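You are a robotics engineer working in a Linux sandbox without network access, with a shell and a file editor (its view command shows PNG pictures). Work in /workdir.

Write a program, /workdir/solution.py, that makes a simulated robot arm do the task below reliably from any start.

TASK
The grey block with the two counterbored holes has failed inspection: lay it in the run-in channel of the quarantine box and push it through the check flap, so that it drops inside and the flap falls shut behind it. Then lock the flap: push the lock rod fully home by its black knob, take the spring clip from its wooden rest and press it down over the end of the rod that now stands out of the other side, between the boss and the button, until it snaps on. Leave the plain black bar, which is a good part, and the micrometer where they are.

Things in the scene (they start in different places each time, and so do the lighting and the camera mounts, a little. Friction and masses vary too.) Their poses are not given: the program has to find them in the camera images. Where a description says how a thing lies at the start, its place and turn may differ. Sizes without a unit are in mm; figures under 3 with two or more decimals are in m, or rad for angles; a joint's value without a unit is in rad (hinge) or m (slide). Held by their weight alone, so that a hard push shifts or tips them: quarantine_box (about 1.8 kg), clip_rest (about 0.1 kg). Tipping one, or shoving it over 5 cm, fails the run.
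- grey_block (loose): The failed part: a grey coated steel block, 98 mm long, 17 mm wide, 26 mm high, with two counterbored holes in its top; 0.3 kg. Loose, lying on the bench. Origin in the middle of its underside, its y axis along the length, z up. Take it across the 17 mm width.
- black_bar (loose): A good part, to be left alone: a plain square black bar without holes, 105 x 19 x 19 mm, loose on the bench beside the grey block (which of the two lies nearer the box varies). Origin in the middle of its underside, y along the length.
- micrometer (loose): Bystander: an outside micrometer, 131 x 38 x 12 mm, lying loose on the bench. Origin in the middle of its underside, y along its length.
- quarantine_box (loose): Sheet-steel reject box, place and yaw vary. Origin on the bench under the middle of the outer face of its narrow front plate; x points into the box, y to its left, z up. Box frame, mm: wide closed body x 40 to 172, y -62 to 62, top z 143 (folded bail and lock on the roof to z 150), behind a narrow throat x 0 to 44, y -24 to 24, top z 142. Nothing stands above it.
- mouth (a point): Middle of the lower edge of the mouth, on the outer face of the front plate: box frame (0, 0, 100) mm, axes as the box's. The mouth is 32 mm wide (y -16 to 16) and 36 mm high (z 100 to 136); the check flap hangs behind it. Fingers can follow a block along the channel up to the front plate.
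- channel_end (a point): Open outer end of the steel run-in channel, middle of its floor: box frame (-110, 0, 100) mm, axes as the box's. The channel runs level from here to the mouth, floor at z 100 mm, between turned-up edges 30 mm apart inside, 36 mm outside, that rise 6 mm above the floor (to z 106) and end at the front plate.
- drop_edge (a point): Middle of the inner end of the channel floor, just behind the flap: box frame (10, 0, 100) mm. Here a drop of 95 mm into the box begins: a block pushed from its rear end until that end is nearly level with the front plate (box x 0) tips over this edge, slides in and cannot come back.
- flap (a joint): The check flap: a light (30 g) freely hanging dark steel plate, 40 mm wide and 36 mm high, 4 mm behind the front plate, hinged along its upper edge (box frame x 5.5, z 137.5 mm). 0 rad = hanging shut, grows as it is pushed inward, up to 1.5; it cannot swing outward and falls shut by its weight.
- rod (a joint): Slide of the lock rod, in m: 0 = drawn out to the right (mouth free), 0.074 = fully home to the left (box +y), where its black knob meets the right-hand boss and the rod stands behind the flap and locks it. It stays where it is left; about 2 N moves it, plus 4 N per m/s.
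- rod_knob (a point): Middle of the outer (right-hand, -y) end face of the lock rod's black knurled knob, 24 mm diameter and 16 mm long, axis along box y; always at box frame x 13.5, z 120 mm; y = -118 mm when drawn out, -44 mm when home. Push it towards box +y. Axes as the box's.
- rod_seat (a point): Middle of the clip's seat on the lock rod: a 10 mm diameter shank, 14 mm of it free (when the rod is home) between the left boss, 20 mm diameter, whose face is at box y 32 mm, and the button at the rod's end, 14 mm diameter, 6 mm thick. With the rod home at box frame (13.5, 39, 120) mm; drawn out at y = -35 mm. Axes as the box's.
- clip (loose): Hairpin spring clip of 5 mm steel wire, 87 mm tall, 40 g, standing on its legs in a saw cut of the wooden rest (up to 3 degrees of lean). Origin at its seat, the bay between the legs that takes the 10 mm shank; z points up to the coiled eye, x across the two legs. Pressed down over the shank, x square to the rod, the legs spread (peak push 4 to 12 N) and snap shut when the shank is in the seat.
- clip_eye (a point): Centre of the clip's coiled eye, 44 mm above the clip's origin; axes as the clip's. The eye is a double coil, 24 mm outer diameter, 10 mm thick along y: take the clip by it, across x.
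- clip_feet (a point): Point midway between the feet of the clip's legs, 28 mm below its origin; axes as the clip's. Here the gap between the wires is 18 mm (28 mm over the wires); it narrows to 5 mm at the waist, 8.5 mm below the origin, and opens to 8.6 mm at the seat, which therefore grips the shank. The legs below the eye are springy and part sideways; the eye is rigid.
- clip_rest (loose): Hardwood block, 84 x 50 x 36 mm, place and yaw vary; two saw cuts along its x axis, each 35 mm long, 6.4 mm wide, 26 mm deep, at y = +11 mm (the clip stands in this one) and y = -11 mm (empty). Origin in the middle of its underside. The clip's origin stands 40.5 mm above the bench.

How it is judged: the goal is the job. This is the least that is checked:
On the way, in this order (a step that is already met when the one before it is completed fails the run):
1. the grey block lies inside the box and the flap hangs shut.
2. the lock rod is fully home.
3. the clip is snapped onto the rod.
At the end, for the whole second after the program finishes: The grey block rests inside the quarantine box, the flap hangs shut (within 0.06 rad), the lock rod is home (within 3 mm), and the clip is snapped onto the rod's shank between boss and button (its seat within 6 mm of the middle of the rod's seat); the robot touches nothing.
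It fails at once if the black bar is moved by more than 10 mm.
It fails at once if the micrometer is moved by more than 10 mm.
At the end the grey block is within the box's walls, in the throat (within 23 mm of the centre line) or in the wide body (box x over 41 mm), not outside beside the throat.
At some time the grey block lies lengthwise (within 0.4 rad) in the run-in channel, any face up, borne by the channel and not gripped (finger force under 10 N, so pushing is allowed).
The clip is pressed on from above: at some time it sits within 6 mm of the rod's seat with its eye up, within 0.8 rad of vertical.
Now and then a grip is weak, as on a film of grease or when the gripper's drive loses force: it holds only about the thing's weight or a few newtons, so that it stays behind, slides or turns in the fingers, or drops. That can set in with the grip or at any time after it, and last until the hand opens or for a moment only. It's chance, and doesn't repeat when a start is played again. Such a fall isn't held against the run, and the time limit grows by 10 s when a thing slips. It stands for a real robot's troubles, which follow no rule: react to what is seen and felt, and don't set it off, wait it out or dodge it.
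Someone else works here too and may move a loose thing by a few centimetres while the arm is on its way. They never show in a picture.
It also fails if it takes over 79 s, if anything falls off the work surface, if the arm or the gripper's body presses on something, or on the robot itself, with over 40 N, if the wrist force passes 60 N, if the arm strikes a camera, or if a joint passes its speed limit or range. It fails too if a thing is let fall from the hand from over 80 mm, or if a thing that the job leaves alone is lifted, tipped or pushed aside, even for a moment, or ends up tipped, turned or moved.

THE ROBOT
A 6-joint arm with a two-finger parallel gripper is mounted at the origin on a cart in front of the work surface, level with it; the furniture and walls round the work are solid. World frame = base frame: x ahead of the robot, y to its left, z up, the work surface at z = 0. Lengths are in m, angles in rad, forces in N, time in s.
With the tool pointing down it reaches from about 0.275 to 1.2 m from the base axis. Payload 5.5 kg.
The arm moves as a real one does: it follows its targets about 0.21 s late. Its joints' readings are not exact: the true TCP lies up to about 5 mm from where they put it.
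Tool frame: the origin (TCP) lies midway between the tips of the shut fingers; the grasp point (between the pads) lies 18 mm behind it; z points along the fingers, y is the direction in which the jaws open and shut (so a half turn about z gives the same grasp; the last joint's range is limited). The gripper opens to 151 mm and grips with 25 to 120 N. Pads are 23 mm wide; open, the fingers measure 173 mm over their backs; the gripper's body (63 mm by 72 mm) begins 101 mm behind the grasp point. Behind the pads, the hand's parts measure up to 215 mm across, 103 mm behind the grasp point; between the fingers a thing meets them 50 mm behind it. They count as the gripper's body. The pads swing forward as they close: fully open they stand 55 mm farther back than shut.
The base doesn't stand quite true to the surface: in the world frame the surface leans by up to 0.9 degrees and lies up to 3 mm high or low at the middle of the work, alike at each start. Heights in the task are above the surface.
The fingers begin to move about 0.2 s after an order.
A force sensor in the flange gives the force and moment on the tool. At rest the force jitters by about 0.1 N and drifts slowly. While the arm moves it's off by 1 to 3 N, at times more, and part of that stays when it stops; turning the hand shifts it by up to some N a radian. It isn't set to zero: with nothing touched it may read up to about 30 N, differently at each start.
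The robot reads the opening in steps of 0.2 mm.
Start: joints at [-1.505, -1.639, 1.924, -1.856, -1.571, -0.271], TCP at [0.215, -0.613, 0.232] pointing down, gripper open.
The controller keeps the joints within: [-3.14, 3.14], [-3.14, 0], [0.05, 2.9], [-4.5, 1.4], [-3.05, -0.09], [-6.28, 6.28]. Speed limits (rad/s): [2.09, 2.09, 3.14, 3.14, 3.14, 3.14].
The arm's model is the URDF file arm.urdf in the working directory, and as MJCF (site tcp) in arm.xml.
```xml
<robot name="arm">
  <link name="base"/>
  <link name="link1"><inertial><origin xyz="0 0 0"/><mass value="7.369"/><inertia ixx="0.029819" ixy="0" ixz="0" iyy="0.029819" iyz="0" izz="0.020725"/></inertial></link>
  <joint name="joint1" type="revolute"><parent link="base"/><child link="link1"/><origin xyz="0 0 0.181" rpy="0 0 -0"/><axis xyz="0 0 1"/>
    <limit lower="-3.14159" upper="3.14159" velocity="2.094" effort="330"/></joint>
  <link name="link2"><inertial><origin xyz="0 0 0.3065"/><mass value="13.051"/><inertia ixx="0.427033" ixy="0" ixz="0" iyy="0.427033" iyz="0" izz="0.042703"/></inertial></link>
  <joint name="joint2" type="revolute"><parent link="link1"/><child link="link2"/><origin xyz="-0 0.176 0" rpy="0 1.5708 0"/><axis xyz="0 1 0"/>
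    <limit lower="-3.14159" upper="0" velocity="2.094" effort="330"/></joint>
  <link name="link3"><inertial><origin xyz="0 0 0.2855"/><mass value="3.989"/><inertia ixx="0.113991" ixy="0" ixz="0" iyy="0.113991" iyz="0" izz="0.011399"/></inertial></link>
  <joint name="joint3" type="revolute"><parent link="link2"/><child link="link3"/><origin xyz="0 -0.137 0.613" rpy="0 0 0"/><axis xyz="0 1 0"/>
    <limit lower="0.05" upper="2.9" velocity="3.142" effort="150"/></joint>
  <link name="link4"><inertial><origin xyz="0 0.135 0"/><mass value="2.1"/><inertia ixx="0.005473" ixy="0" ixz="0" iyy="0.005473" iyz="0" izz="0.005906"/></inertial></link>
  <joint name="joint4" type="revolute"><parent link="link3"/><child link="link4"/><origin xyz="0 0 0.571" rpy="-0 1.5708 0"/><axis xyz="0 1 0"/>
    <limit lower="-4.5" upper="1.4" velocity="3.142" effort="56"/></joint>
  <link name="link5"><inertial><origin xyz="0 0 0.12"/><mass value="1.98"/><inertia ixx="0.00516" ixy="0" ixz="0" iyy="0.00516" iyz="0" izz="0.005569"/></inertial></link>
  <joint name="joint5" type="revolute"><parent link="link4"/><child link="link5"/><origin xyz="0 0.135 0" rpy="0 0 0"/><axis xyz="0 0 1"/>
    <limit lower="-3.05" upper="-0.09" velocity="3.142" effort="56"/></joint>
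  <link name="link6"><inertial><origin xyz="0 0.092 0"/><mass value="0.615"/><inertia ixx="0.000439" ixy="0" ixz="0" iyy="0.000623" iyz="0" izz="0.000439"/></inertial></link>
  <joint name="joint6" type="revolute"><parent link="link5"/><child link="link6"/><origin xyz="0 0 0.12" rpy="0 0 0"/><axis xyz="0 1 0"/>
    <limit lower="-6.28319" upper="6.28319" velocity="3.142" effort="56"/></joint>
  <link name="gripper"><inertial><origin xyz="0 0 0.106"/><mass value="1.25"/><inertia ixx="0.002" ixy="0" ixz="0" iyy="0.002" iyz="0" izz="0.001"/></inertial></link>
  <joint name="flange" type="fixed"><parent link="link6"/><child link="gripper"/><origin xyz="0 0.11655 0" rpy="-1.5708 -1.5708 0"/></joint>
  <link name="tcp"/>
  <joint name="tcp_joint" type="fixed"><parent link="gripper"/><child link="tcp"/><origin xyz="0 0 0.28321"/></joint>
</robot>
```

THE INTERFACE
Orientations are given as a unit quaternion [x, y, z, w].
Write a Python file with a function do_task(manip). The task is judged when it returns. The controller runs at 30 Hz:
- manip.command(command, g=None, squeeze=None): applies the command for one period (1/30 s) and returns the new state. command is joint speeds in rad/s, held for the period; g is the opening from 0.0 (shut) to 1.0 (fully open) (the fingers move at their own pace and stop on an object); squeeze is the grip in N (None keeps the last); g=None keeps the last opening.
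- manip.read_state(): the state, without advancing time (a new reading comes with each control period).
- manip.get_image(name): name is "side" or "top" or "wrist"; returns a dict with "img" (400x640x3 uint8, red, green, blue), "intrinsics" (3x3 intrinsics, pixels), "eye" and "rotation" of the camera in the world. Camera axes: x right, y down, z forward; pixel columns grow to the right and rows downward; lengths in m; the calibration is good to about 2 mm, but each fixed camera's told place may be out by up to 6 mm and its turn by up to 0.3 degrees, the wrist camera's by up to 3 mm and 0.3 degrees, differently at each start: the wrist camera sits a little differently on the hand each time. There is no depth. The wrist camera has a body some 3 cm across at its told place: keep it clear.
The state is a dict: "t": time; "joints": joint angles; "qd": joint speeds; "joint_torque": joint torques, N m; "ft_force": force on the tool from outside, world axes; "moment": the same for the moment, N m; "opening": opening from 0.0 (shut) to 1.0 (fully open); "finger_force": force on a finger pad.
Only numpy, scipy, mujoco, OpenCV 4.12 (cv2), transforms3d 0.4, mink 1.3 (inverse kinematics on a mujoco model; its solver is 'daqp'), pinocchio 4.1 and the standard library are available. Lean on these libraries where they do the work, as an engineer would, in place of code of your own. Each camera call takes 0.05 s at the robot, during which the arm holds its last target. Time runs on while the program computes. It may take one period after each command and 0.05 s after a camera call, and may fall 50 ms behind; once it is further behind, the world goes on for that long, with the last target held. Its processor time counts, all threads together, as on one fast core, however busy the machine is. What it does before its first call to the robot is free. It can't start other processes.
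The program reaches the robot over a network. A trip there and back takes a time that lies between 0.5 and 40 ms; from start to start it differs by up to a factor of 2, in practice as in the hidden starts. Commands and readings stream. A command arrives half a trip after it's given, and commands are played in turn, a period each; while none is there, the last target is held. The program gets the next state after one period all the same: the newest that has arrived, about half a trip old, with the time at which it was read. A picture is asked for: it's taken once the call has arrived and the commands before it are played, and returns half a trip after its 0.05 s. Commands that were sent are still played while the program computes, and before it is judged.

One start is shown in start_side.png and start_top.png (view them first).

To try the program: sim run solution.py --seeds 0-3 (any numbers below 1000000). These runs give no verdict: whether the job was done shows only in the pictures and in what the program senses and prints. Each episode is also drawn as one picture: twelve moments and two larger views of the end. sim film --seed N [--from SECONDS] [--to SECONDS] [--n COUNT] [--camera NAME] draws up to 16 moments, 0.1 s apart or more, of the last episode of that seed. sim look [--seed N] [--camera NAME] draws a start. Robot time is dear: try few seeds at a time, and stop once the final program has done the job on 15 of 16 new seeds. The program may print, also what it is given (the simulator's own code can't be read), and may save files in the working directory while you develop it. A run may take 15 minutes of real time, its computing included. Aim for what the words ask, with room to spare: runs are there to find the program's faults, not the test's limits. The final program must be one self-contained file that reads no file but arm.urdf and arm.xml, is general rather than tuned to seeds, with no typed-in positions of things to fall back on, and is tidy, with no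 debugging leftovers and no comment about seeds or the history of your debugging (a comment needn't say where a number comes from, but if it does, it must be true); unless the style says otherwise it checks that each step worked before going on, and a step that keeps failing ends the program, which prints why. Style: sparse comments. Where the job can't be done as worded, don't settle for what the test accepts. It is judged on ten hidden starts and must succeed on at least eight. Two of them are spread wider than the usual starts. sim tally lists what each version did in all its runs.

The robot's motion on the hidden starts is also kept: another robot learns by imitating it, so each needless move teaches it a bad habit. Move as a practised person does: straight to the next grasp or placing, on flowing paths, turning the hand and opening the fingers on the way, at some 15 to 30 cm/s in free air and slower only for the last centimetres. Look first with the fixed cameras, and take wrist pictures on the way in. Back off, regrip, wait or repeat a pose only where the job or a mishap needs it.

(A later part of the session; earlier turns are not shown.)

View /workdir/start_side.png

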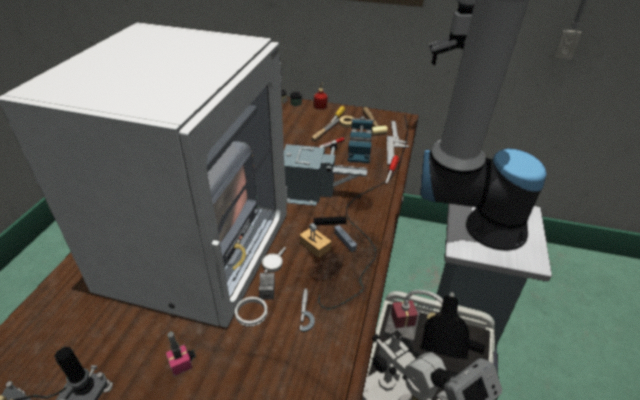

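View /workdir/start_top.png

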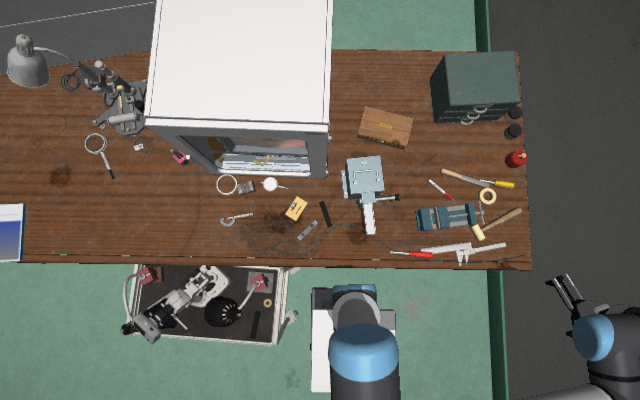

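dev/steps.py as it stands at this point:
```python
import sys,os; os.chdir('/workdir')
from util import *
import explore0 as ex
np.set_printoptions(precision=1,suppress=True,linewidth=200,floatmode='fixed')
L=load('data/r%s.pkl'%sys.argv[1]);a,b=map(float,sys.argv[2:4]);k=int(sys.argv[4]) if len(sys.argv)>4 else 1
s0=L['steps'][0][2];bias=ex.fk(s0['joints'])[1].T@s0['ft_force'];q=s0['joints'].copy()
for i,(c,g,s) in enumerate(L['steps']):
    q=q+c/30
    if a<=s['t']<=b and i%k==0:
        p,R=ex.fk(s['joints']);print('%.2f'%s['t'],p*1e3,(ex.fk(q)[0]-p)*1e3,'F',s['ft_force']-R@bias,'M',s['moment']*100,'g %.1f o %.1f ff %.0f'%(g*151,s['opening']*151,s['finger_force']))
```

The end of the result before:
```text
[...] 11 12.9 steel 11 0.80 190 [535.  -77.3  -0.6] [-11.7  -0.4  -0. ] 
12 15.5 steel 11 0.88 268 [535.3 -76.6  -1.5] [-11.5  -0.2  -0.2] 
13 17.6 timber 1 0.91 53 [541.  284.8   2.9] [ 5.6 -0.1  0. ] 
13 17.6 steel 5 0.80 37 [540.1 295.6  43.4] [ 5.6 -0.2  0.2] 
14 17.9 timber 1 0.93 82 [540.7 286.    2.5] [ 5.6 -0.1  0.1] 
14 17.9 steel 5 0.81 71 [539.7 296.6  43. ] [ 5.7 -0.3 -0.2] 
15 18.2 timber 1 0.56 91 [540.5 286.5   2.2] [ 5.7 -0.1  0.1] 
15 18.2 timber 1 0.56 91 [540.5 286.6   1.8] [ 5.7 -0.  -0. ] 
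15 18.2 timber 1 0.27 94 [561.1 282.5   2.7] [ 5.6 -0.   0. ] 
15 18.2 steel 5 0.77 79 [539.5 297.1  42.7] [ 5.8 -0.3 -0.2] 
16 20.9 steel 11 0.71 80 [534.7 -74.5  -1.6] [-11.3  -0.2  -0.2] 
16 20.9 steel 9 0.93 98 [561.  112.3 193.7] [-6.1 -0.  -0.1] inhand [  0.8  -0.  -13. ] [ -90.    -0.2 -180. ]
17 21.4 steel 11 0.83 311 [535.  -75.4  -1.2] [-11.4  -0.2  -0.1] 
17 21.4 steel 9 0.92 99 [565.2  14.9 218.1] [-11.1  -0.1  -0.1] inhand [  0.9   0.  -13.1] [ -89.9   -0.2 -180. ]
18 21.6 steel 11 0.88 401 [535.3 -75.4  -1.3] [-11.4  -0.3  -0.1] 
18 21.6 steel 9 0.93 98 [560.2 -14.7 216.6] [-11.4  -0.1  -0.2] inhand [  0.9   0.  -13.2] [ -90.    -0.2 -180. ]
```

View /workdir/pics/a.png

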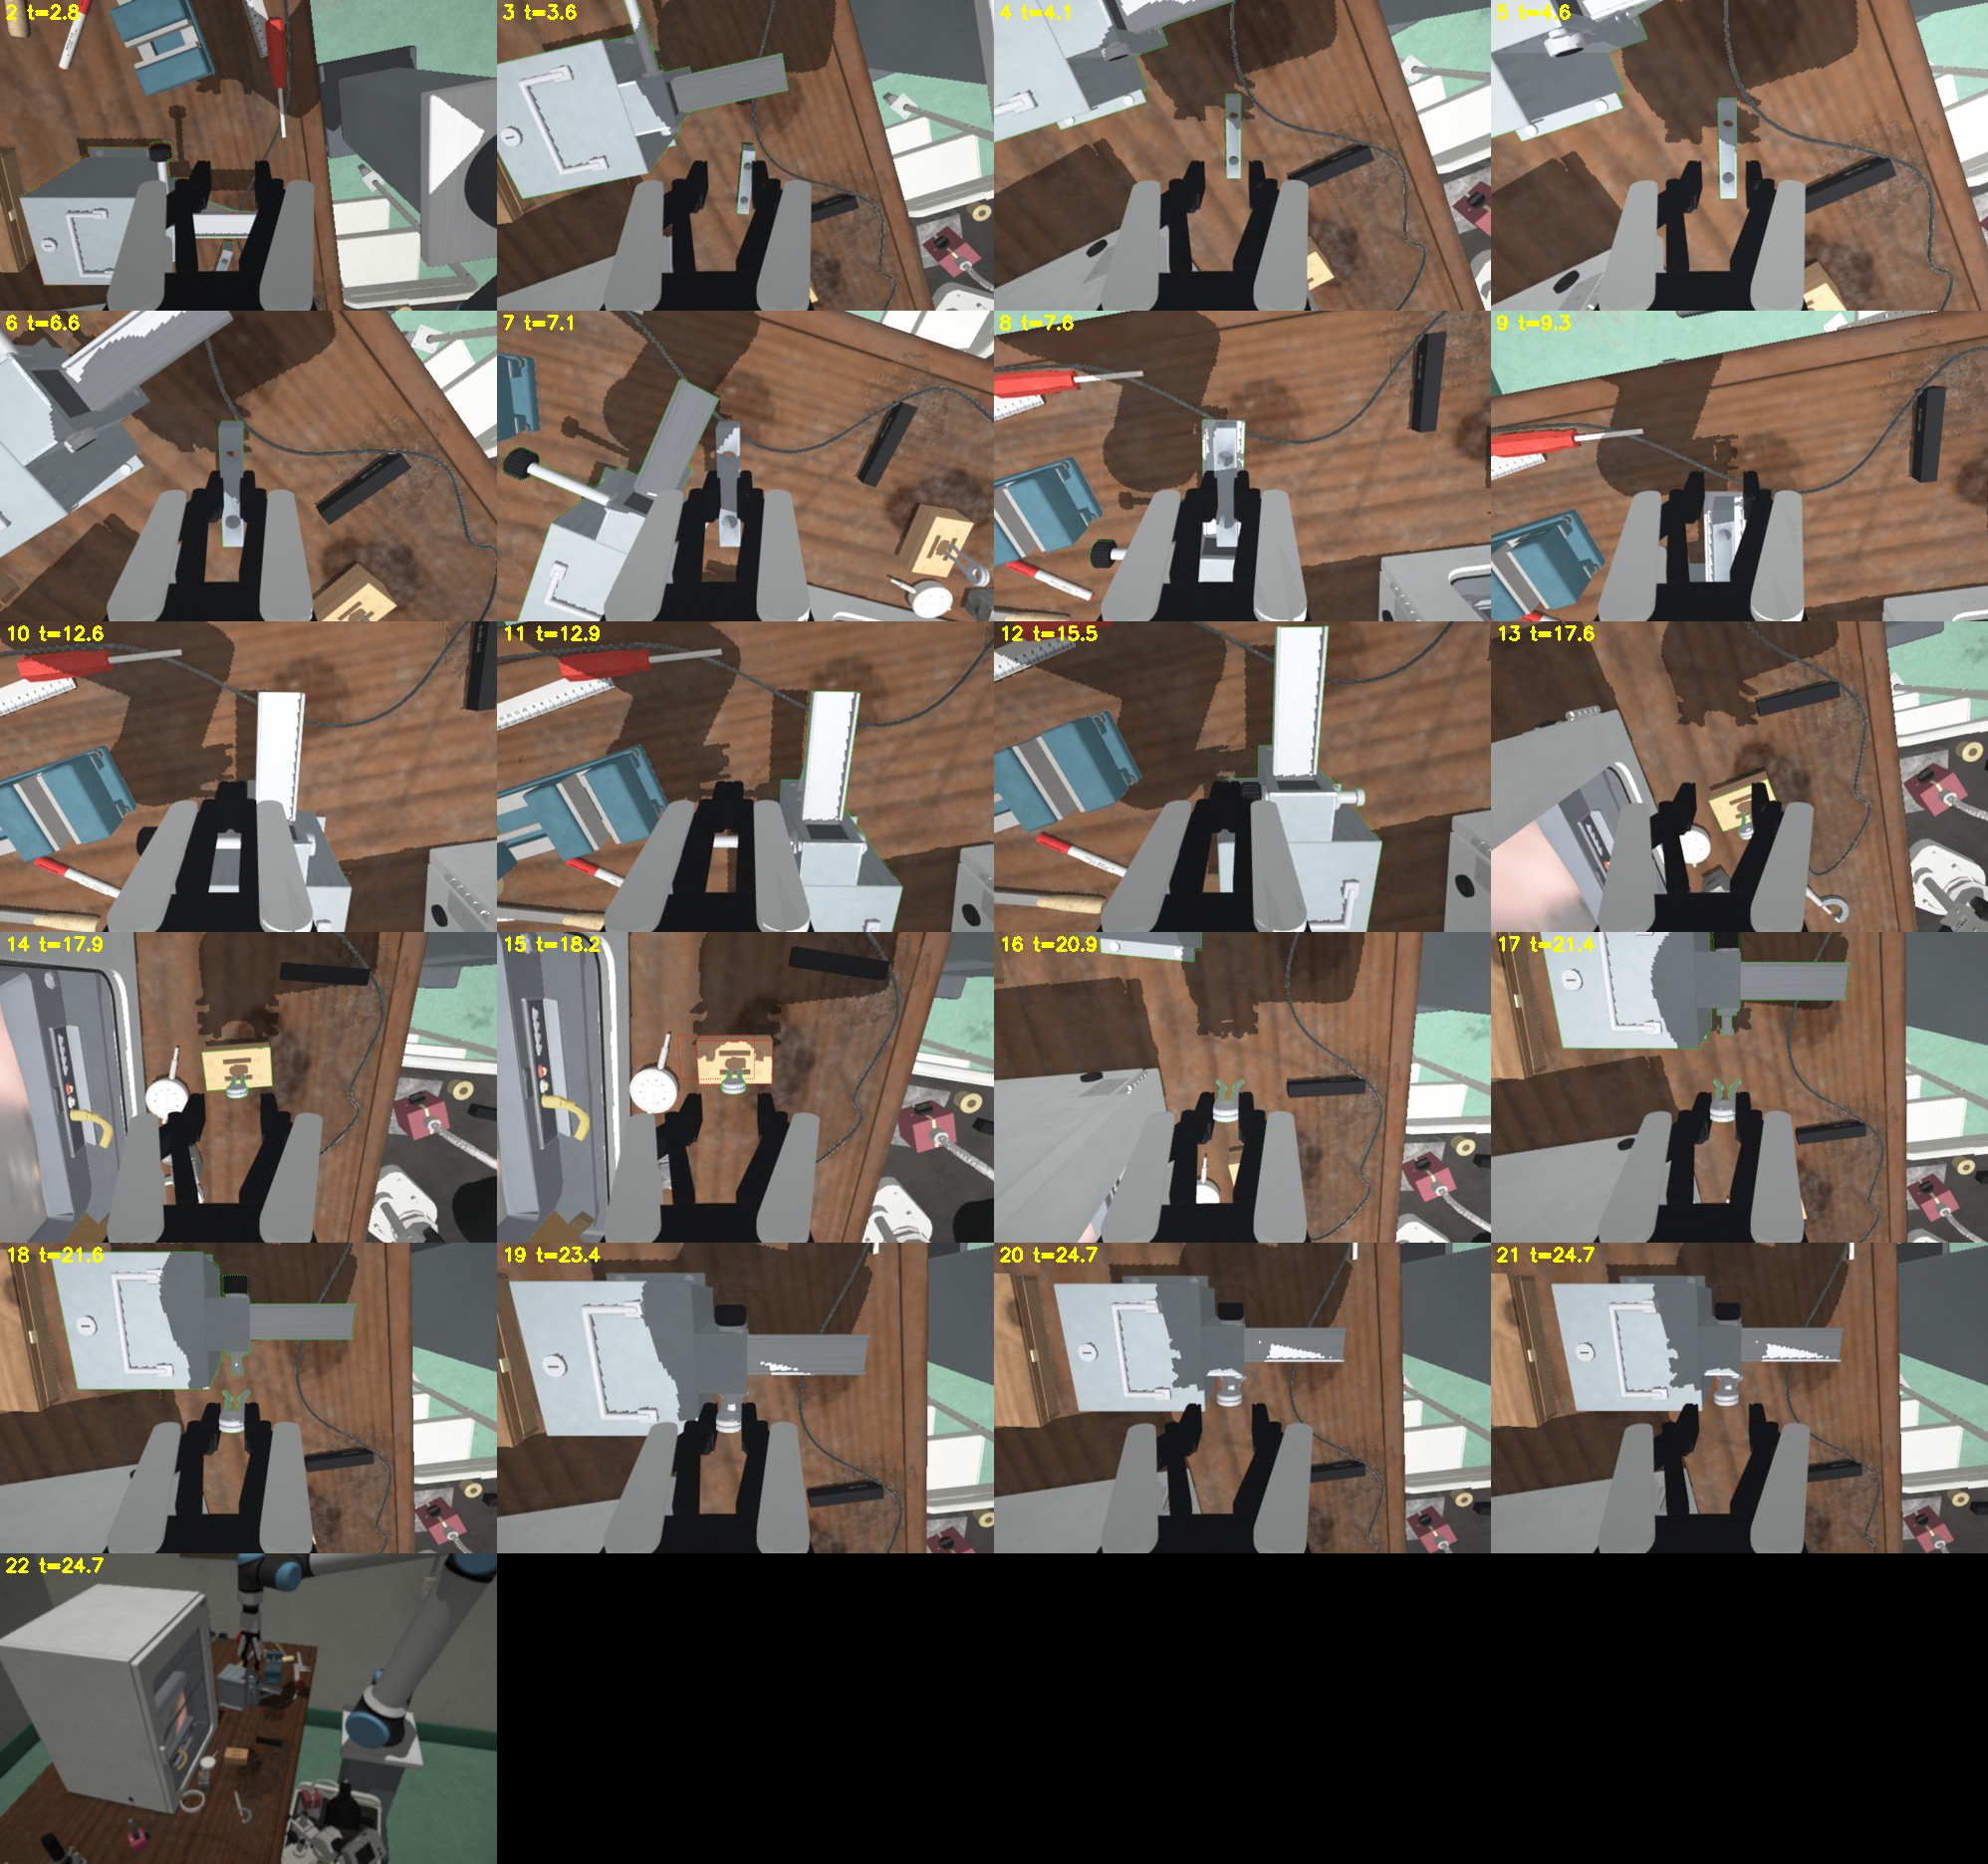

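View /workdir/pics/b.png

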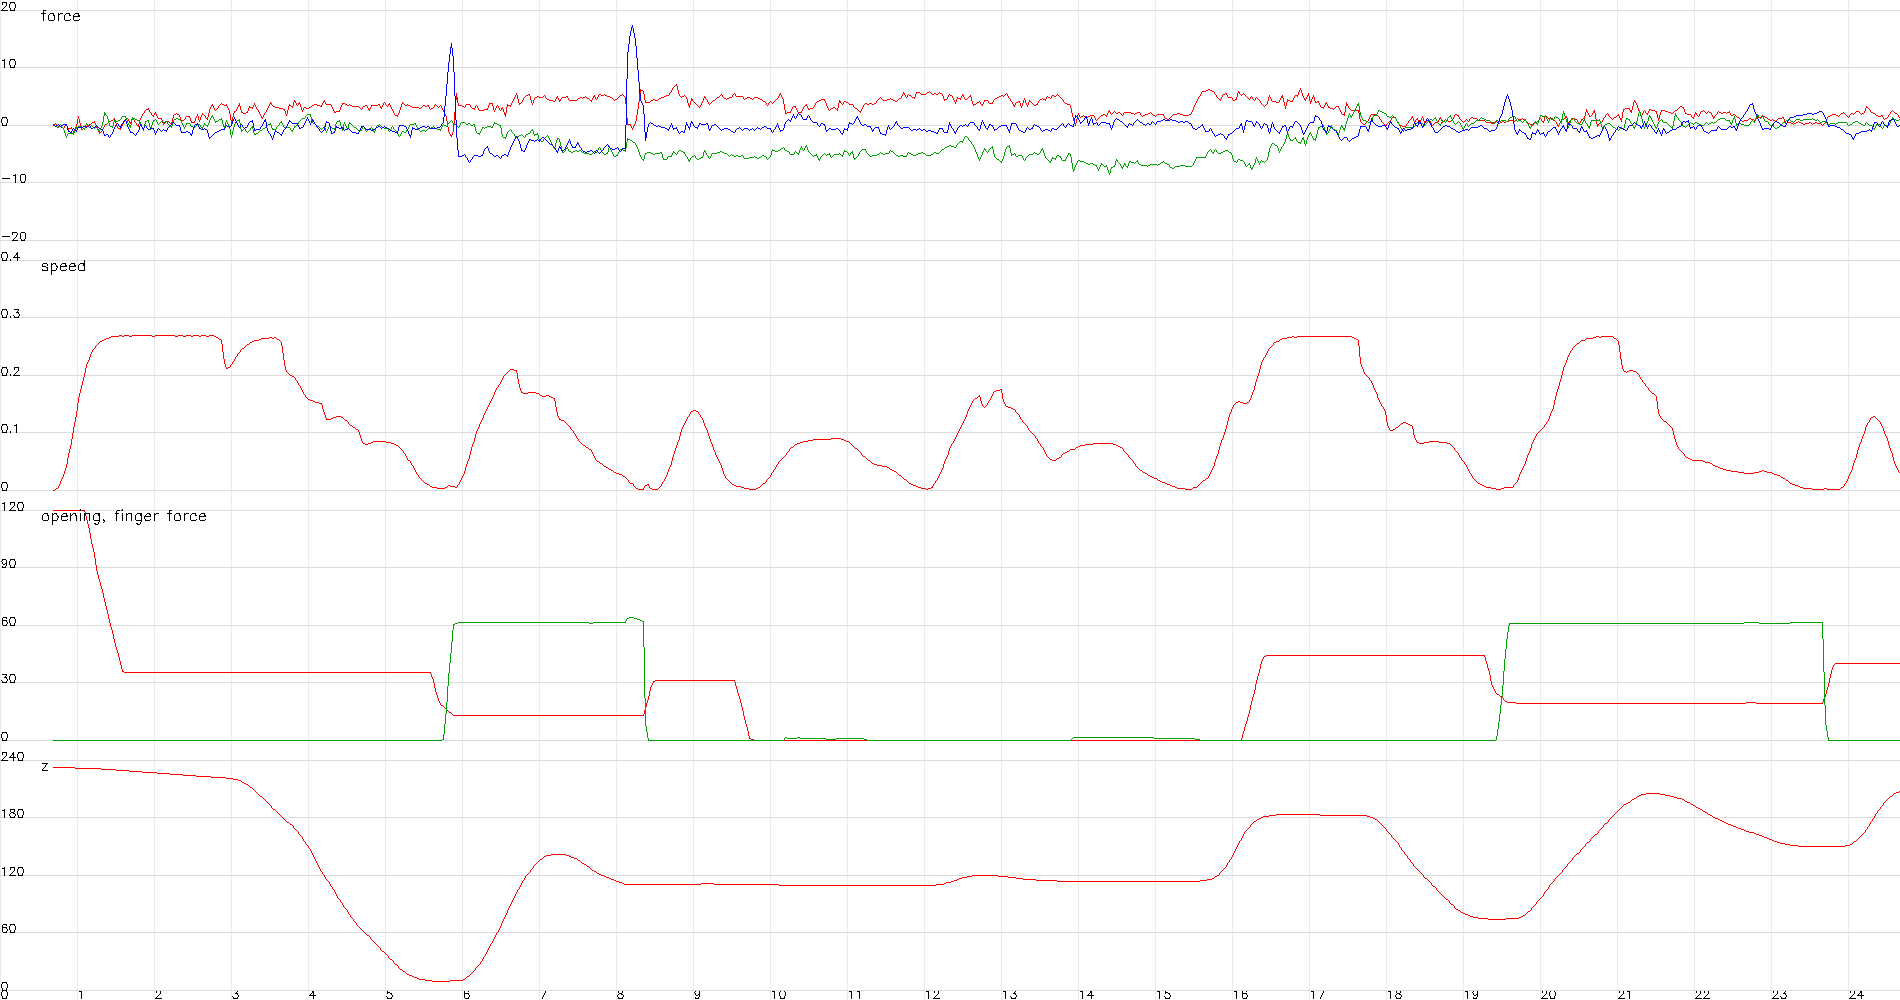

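```bash
cd /workdir/dev; python3 steps.py 0 8.0 8.45; echo; python3 steps.py 0 13.7 15.7 3; echo; python3 steps.py 0 22.1 23.9 ; python3 show.py 0 zq 8,9,11,12,15,18,19,20; cd ..; sim film --seed 0 --from 10.6 --to 12.4 --n 12 --camera side
```

View /workdir/pics/a.png

```text
8.02 [475.8 -64.0 112.9] [ 0.6 -0.2 -4.4] F [ 4.6 -5.4 -4.0] M [-25.2 -28.7  10.5] g 0.0 o 12.8 ff 61
8.05 [475.9 -64.0 112.0] [ 0.6 -0.2 -3.8] F [ 5.1 -4.2 -4.6] M [-24.0 -28.8  10.3] g 0.0 o 12.8 ff 61
8.08 [475.9 -64.0 111.2] [ 0.5 -0.2 -3.3] F [ 5.3 -4.3 -4.2] M [-22.7 -28.3  10.0] g 0.0 o 12.8 ff 61
8.12 [476.0 -64.0 110.4] [ 0.5 -0.1 -2.8] F [ 4.7 -4.5 -4.0] M [-23.7 -27.5  10.3] g 0.0 o 12.8 ff 61
8.15 [476.1 -64.0 109.8] [ 0.4 -0.1 -2.4] F [ 0.2 -2.3 12.1] M [ 68.9 166.8   7.2] g 0.0 o 12.8 ff 64
8.18 [476.4 -64.2 109.7] [-0.3  0.2  0.1] F [ 0.1 -2.8 16.0] M [ 63.7 175.1   9.8] g 31.0 o 12.8 ff 64
8.22 [476.7 -64.4 109.7] [-0.6  0.4  0.2] F [-0.7 -3.0 17.2] M [ 62.8 192.3   9.7] g 31.0 o 12.8 ff 64
8.25 [476.8 -64.4 109.7] [-0.7  0.4  0.1] F [ 0.2 -3.3 14.7] M [ 63.6 160.1   9.1] g 31.0 o 12.8 ff 64
8.28 [476.8 -64.4 109.8] [-0.7  0.4  0.1] F [ 3.2 -4.4  8.6] M [ 5.8 37.3 10.2] g 31.0 o 12.8 ff 63
8.32 [476.8 -64.4 109.8] [-0.7  0.4  0.0] F [ 6.1 -5.4  4.3] M [-42.3 -70.8  10.9] g 31.0 o 12.8 ff 62
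8.35 [476.7 -64.4 109.8] [-0.7  0.3 -0.0] F [ 5.8 -6.2  3.3] M [-51.5 -70.2  10.3] g 31.0 o 12.8 ff 62
8.38 [476.5 -64.3 109.7] [-0.4  0.2  0.1] F [ 4.0 -5.0 -2.7] M [-26.2 -26.7   9.4] g 31.0 o 16.7 ff 9
8.42 [476.2 -64.1 109.6] [-0.2  0.1  0.2] F [ 4.0 -4.8  0.0] M [-23.4 -21.8   9.3] g 31.0 o 21.7 ff 0
8.45 [476.1 -64.1 109.6] [-0.1  0.0  0.2] F [ 4.2 -4.7  0.5] M [-23.9 -24.6   9.3] g 31.0 o 27.0 ff 0

13.70 [ 516.4 -214.3  113.8] [ 5.2 10.7 -0.2] F [ 4.9 -5.9 -0.7] M [-33.4 -30.7   9.4] g 0.0 o 0.0 ff 0
13.80 [ 519.2 -209.3  113.6] [ 4.0 13.4 -0.1] F [ 4.5 -6.2  0.3] M [-29.6 -30.1   9.3] g 0.0 o -0.0 ff 0
13.90 [ 521.3 -202.9  113.6] [ 3.6 14.9 -0.0] F [ 3.5 -5.2 -0.0] M [-25.6 -24.8   8.9] g 0.0 o -0.0 ff 0
14.00 [ 522.9 -195.8  113.6] [ 3.6 15.7  0.0] F [ 2.0 -6.2  1.1] M [-94.6  82.4  14.0] g 0.0 o -0.0 ff 1
14.10 [ 524.6 -188.2  113.5] [ 3.5 16.0  0.0] F [ 1.3 -6.7  1.4] M [-96.5  85.3  13.4] g 0.0 o -0.0 ff 1
14.20 [ 526.3 -180.4  113.5] [ 3.5 16.1  0.0] F [ 1.6 -7.0  0.1] M [-95.8  85.5  13.7] g 0.0 o -0.0 ff 1
14.30 [ 528.0 -172.6  113.5] [ 3.5 16.2  0.0] F [ 1.7 -6.8  0.4] M [-96.5  86.1  14.1] g 0.0 o -0.0 ff 1
14.40 [ 529.6 -164.7  113.5] [ 3.4 16.0  0.0] F [ 2.5 -8.5  0.2] M [-98.7  82.7  14.3] g 0.0 o -0.0 ff 1
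14.50 [ 531.2 -156.9  113.5] [ 3.0 14.1  0.0] F [ 2.0 -6.1  1.1] M [-91.5  82.4  13.0] g 0.0 o -0.0 ff 1
14.60 [ 532.7 -149.9  113.5] [ 2.4 11.1  0.0] F [ 2.1 -6.6  0.1] M [-90.2  77.1  14.0] g 0.0 o -0.0 ff 1
14.70 [ 533.8 -144.4  113.5] [1.7 7.7 0.0] F [ 1.9 -6.4 -0.1] M [-81.9  83.0  13.5] g 0.0 o -0.0 ff 1
14.80 [ 534.6 -140.4  113.5] [1.3 5.6 0.0] F [ 2.1 -6.9  0.6] M [-85.8  75.5  14.4] g 0.0 o -0.0 ff 1
14.90 [ 535.2 -137.6  113.5] [1.0 4.3 0.0] F [ 1.8 -7.3  0.3] M [-85.6  77.2  14.0] g 0.0 o -0.0 ff 1
15.00 [ 535.6 -135.5  113.5] [0.8 3.0 0.0] F [ 1.6 -6.8  0.0] M [-83.2  77.2  13.9] g 0.0 o -0.0 ff 1
15.10 [ 535.9 -134.0  113.5] [0.5 1.7 0.0] F [ 1.9 -6.3  1.0] M [-84.7  75.4  13.6] g 0.0 o -0.0 ff 1
15.20 [ 536.1 -133.1  113.5] [0.3 0.9 0.0] F [ 1.3 -7.3  0.9] M [-84.8  77.7  13.7] g 0.0 o -0.0 ff 1
15.30 [ 536.2 -132.7  113.5] [0.3 0.4 0.0] F [ 1.9 -7.3  0.5] M [-86.7  72.2  13.3] g 0.0 o -0.0 ff 1
15.40 [ 536.2 -132.5  113.5] [ 0.2 -0.0  0.2] F [ 1.7 -7.3  0.5] M [-86.3  73.0  13.4] g 0.0 o -0.0 ff 1
15.50 [ 536.2 -132.6  113.5] [-0.3 -2.3  1.3] F [ 2.8 -6.9 -0.7] M [-62.5  36.5  12.5] g 0.0 o -0.0 ff 1
15.65 [ 536.0 -134.3  114.6] [-1.2 -4.6  4.5] F [ 5.9 -5.7 -1.1] M [-23.3 -29.9  11.1] g 0.0 o 0.0 ff 0

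22.12 [555.7 -37.8 186.4] [-0.0 -0.9 -9.3] F [ 2.4 -0.2 -0.9] M [ 12.5 -14.4   5.7] g 0.0 o 19.1 ff 61
22.15 [555.7 -38.0 184.8] [ 0.0 -0.7 -9.0] F [ 2.0  0.4 -1.3] M [ 12.9 -15.3   5.3] g 0.0 o 19.1 ff 61
22.18 [555.7 -38.1 183.3] [ 0.0 -0.6 -8.6] F [ 2.3  0.1 -1.5] M [ 11.4 -14.7   5.2] g 0.0 o 19.1 ff 61
22.22 [555.7 -38.3 181.8] [ 0.1 -0.4 -8.2] F [ 2.1  0.4 -0.9] M [ 14.1 -13.7   6.8] g 0.0 o 19.1 ff 61
22.25 [555.7 -38.4 180.3] [ 0.1 -0.3 -7.7] F [ 1.1  0.2 -0.9] M [ 14.1 -13.1   4.6] g 0.0 o 19.1 ff 61
22.28 [555.7 -38.5 178.9] [ 0.1 -0.3 -7.4] F [ 1.7  0.6 -0.9] M [ 14.9 -12.7   5.4] g 0.0 o 19.1 ff 61
22.32 [555.7 -38.5 177.6] [ 0.1 -0.2 -7.0] F [ 2.4  1.0 -0.3] M [ 14.1 -15.9   6.1] g 0.0 o 19.1 ff 61
22.35 [555.7 -38.6 176.4] [ 0.1 -0.2 -6.8] F [ 2.0  1.1 -0.8] M [ 13.6 -15.4   4.4] g 0.0 o 19.1 ff 61
22.38 [555.7 -38.6 175.2] [ 0.1 -0.1 -6.6] F [ 2.3  1.1 -0.7] M [ 16.0 -15.4   5.9] g 0.0 o 19.1 ff 61
22.42 [555.7 -38.6 174.1] [ 0.1 -0.1 -6.5] F [ 2.0  0.7 -0.8] M [ 15.3 -14.6   5.3] g 0.0 o 19.1 ff 61
22.45 [555.7 -38.7 173.0] [ 0.1 -0.1 -6.4] F [ 2.3  0.8 -0.3] M [ 14.8 -16.2   5.5] g 0.0 o 19.1 ff 61
22.48 [555.7 -38.7 171.9] [ 0.1 -0.1 -6.3] F [ 1.6  0.0 -0.4] M [ 13.9 -13.7   5.8] g 0.0 o 19.1 ff 61
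22.52 [555.7 -38.7 170.8] [ 0.1 -0.0 -6.2] F [ 1.8  1.4 -0.2] M [18.9 -1.0  5.8] g 0.0 o 19.1 ff 61
22.55 [555.7 -38.7 169.8] [ 0.1 -0.0 -6.2] F [ 1.4 -0.0 -0.9] M [17.1  9.1  5.2] g 0.0 o 19.1 ff 61
22.58 [555.7 -38.7 168.7] [ 0.1 -0.0 -6.1] F [1.2 0.2 0.6] M [18.6 13.1  5.2] g 0.0 o 19.1 ff 61
22.62 [555.7 -38.7 167.7] [ 0.1 -0.0 -6.2] F [0.6 0.1 1.3] M [19.7 19.5  4.6] g 0.0 o 19.1 ff 61
22.65 [555.7 -38.7 166.8] [ 0.0 -0.0 -6.2] F [ 0.7 -0.1  1.8] M [21.1 26.3  5.0] g 0.0 o 19.1 ff 61
22.68 [555.8 -38.8 165.8] [-0.0  0.0 -6.2] F [ 0.8 -0.0  2.5] M [22.4 37.0  5.0] g 0.0 o 19.3 ff 61
22.72 [555.8 -38.8 164.9] [-0.1  0.0 -6.3] F [1.1 0.1 3.4] M [24.2 44.3  5.8] g 0.0 o 19.3 ff 61
22.75 [555.9 -38.8 163.9] [-0.1  0.1 -6.3] F [0.9 0.8 3.8] M [27.5 52.8  5.2] g 0.0 o 19.3 ff 61
22.78 [555.9 -38.8 162.9] [-0.1  0.1 -6.3] F [0.9 0.4 2.5] M [26.6 51.2  5.0] g 0.0 o 19.3 ff 61
22.82 [555.9 -38.8 161.9] [-0.1  0.0 -6.3] F [1.3 1.8 1.3] M [27.2 42.8  6.0] g 0.0 o 19.1 ff 61
22.85 [555.8 -38.8 160.8] [-0.0  0.0 -6.2] F [1.4 1.2 0.1] M [22.2 31.6  5.4] g 0.0 o 19.1 ff 61
22.88 [555.7 -38.7 159.7] [ 0.1 -0.0 -6.1] F [ 1.6  1.5 -0.9] M [22.2 18.2  5.6] g 0.0 o 19.1 ff 61
22.92 [555.7 -38.7 158.6] [ 0.1 -0.0 -5.9] F [ 1.3  0.6 -0.6] M [18.7 11.1  5.4] g 0.0 o 19.1 ff 61
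22.95 [555.7 -38.7 157.6] [ 0.1 -0.1 -5.7] F [ 1.2  0.7 -0.6] M [18.0  8.9  5.5] g 0.0 o 19.1 ff 61
22.98 [555.7 -38.7 156.6] [ 0.1 -0.0 -5.3] F [ 0.8 -0.0 -0.8] M [16.5 10.4  4.8] g 0.0 o 19.1 ff 61
23.02 [555.7 -38.7 155.6] [ 0.1 -0.0 -4.9] F [ 0.9  0.1 -0.0] M [16.1 11.7  4.8] g 0.0 o 19.1 ff 61
23.05 [555.7 -38.7 154.7] [ 0.1 -0.0 -4.5] F [ 0.5 -0.6  0.6] M [16.7 15.2  4.1] g 0.0 o 19.1 ff 61
23.08 [555.7 -38.7 153.9] [ 0.1 -0.0 -4.0] F [ 1.1 -0.4  0.4] M [17.0 15.5  4.2] g 0.0 o 19.1 ff 61
23.12 [555.7 -38.7 153.1] [ 0.1 -0.0 -3.4] F [ 1.1 -0.1  0.1] M [17.7 20.0  5.3] g 0.0 o 19.1 ff 61
23.15 [555.7 -38.7 152.4] [ 0.1 -0.0 -2.9] F [ 1.3  0.4 -0.3] M [20.5 21.8  4.7] g 0.0 o 19.1 ff 61
23.18 [555.7 -38.7 151.8] [ 0.1 -0.0 -2.3] F [ 0.2  0.5 -0.2] M [22.0 26.9  5.1] g 0.0 o 19.1 ff 61
23.22 [555.7 -38.7 151.3] [ 0.1 -0.0 -1.8] F [0.5 0.9 0.8] M [23.2 30.3  5.1] g 0.0 o 19.1 ff 61
23.25 [555.7 -38.7 150.9] [ 0.1 -0.0 -1.3] F [0.5 0.7 1.3] M [23.6 35.7  5.0] g 0.0 o 19.1 ff 61
23.28 [555.7 -38.7 150.6] [ 0.1 -0.0 -1.0] F [0.1 0.5 1.3] M [24.9 40.7  4.6] g 0.0 o 19.1 ff 61
23.32 [555.7 -38.7 150.4] [ 0.1 -0.0 -0.8] F [0.5 1.0 1.6] M [26.3 43.1  5.9] g 0.0 o 19.1 ff 61
23.35 [555.8 -38.8 150.2] [ 0.1 -0.0 -0.6] F [0.6 1.0 1.6] M [27.1 46.3  5.0] g 0.0 o 19.1 ff 61
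23.38 [555.8 -38.8 150.1] [ 0.1 -0.0 -0.5] F [0.3 0.7 1.6] M [27.1 48.6  5.1] g 0.0 o 19.1 ff 61
23.42 [555.8 -38.8 150.0] [ 0.0 -0.0 -0.4] F [0.1 1.0 1.9] M [27.3 51.3  5.4] g 0.0 o 19.1 ff 61
23.50 [555.8 -38.8 149.8] [ 0.0  0.0 -0.2] F [0.4 1.0 2.0] M [28.5 55.6  5.3] g 40.0 o 19.1 ff 61
23.53 [555.8 -38.8 149.8] [ 0.0  0.0 -0.2] F [0.1 1.2 1.8] M [28.2 53.9  5.5] g 40.0 o 19.1 ff 61
23.57 [555.8 -38.8 149.7] [ 0.0  0.0 -0.1] F [0.5 0.8 2.1] M [28.1 54.5  4.9] g 40.0 o 19.1 ff 61
23.60 [555.8 -38.8 149.7] [ 0.0  0.0 -0.1] F [0.3 1.0 2.2] M [28.2 55.7  5.7] g 40.0 o 19.1 ff 61
23.63 [555.8 -38.8 149.7] [ 0.0  0.0 -0.1] F [0.2 0.5 2.3] M [28.6 58.0  5.0] g 40.0 o 19.1 ff 61
23.67 [555.8 -38.8 149.7] [ 0.0  0.0 -0.1] F [-0.1  0.6  2.1] M [28.2 59.4  4.6] g 40.0 o 19.1 ff 61
23.70 [555.7 -38.8 149.6] [ 0.1 -0.0 -0.0] F [0.4 0.5 1.3] M [22.3 28.8  4.9] g 40.0 o 23.2 ff 10
23.73 [555.8 -38.7 149.6] [ 0.0 -0.0 -0.0] F [ 1.5  0.1 -0.2] M [ 13.2 -12.7   4.6] g 40.0 o 28.3 ff 0
23.77 [555.8 -38.8 149.6] [ 0.0 -0.0 -0.0] F [ 1.7  0.3 -0.2] M [ 13.1 -13.7   5.5] g 40.0 o 33.5 ff 0
23.80 [555.8 -38.8 149.6] [ 0.0 -0.0 -0.0] F [ 1.8  0.3 -0.0] M [ 13.5 -13.2   4.9] g 40.0 o 38.6 ff 0
23.83 [555.8 -38.8 149.6] [-0.0 -0.0  0.5] F [ 1.8  0.1 -0.2] M [ 14.0 -13.9   4.3] g 40.0 o 39.8 ff 0
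23.87 [555.8 -38.8 149.6] [-0.0  0.0  1.6] F [ 1.5  0.5 -0.4] M [ 14.1 -13.3   4.7] g 40.0 o 40.0 ff 0
23.90 [555.8 -38.8 149.7] [ 0.0 -0.0  3.2] F [ 1.9  0.5 -0.6] M [ 14.3 -13.6   4.3] g 40.0 o 40.0 ff 0
picture: /workdir/pics/part_0_0.png
```

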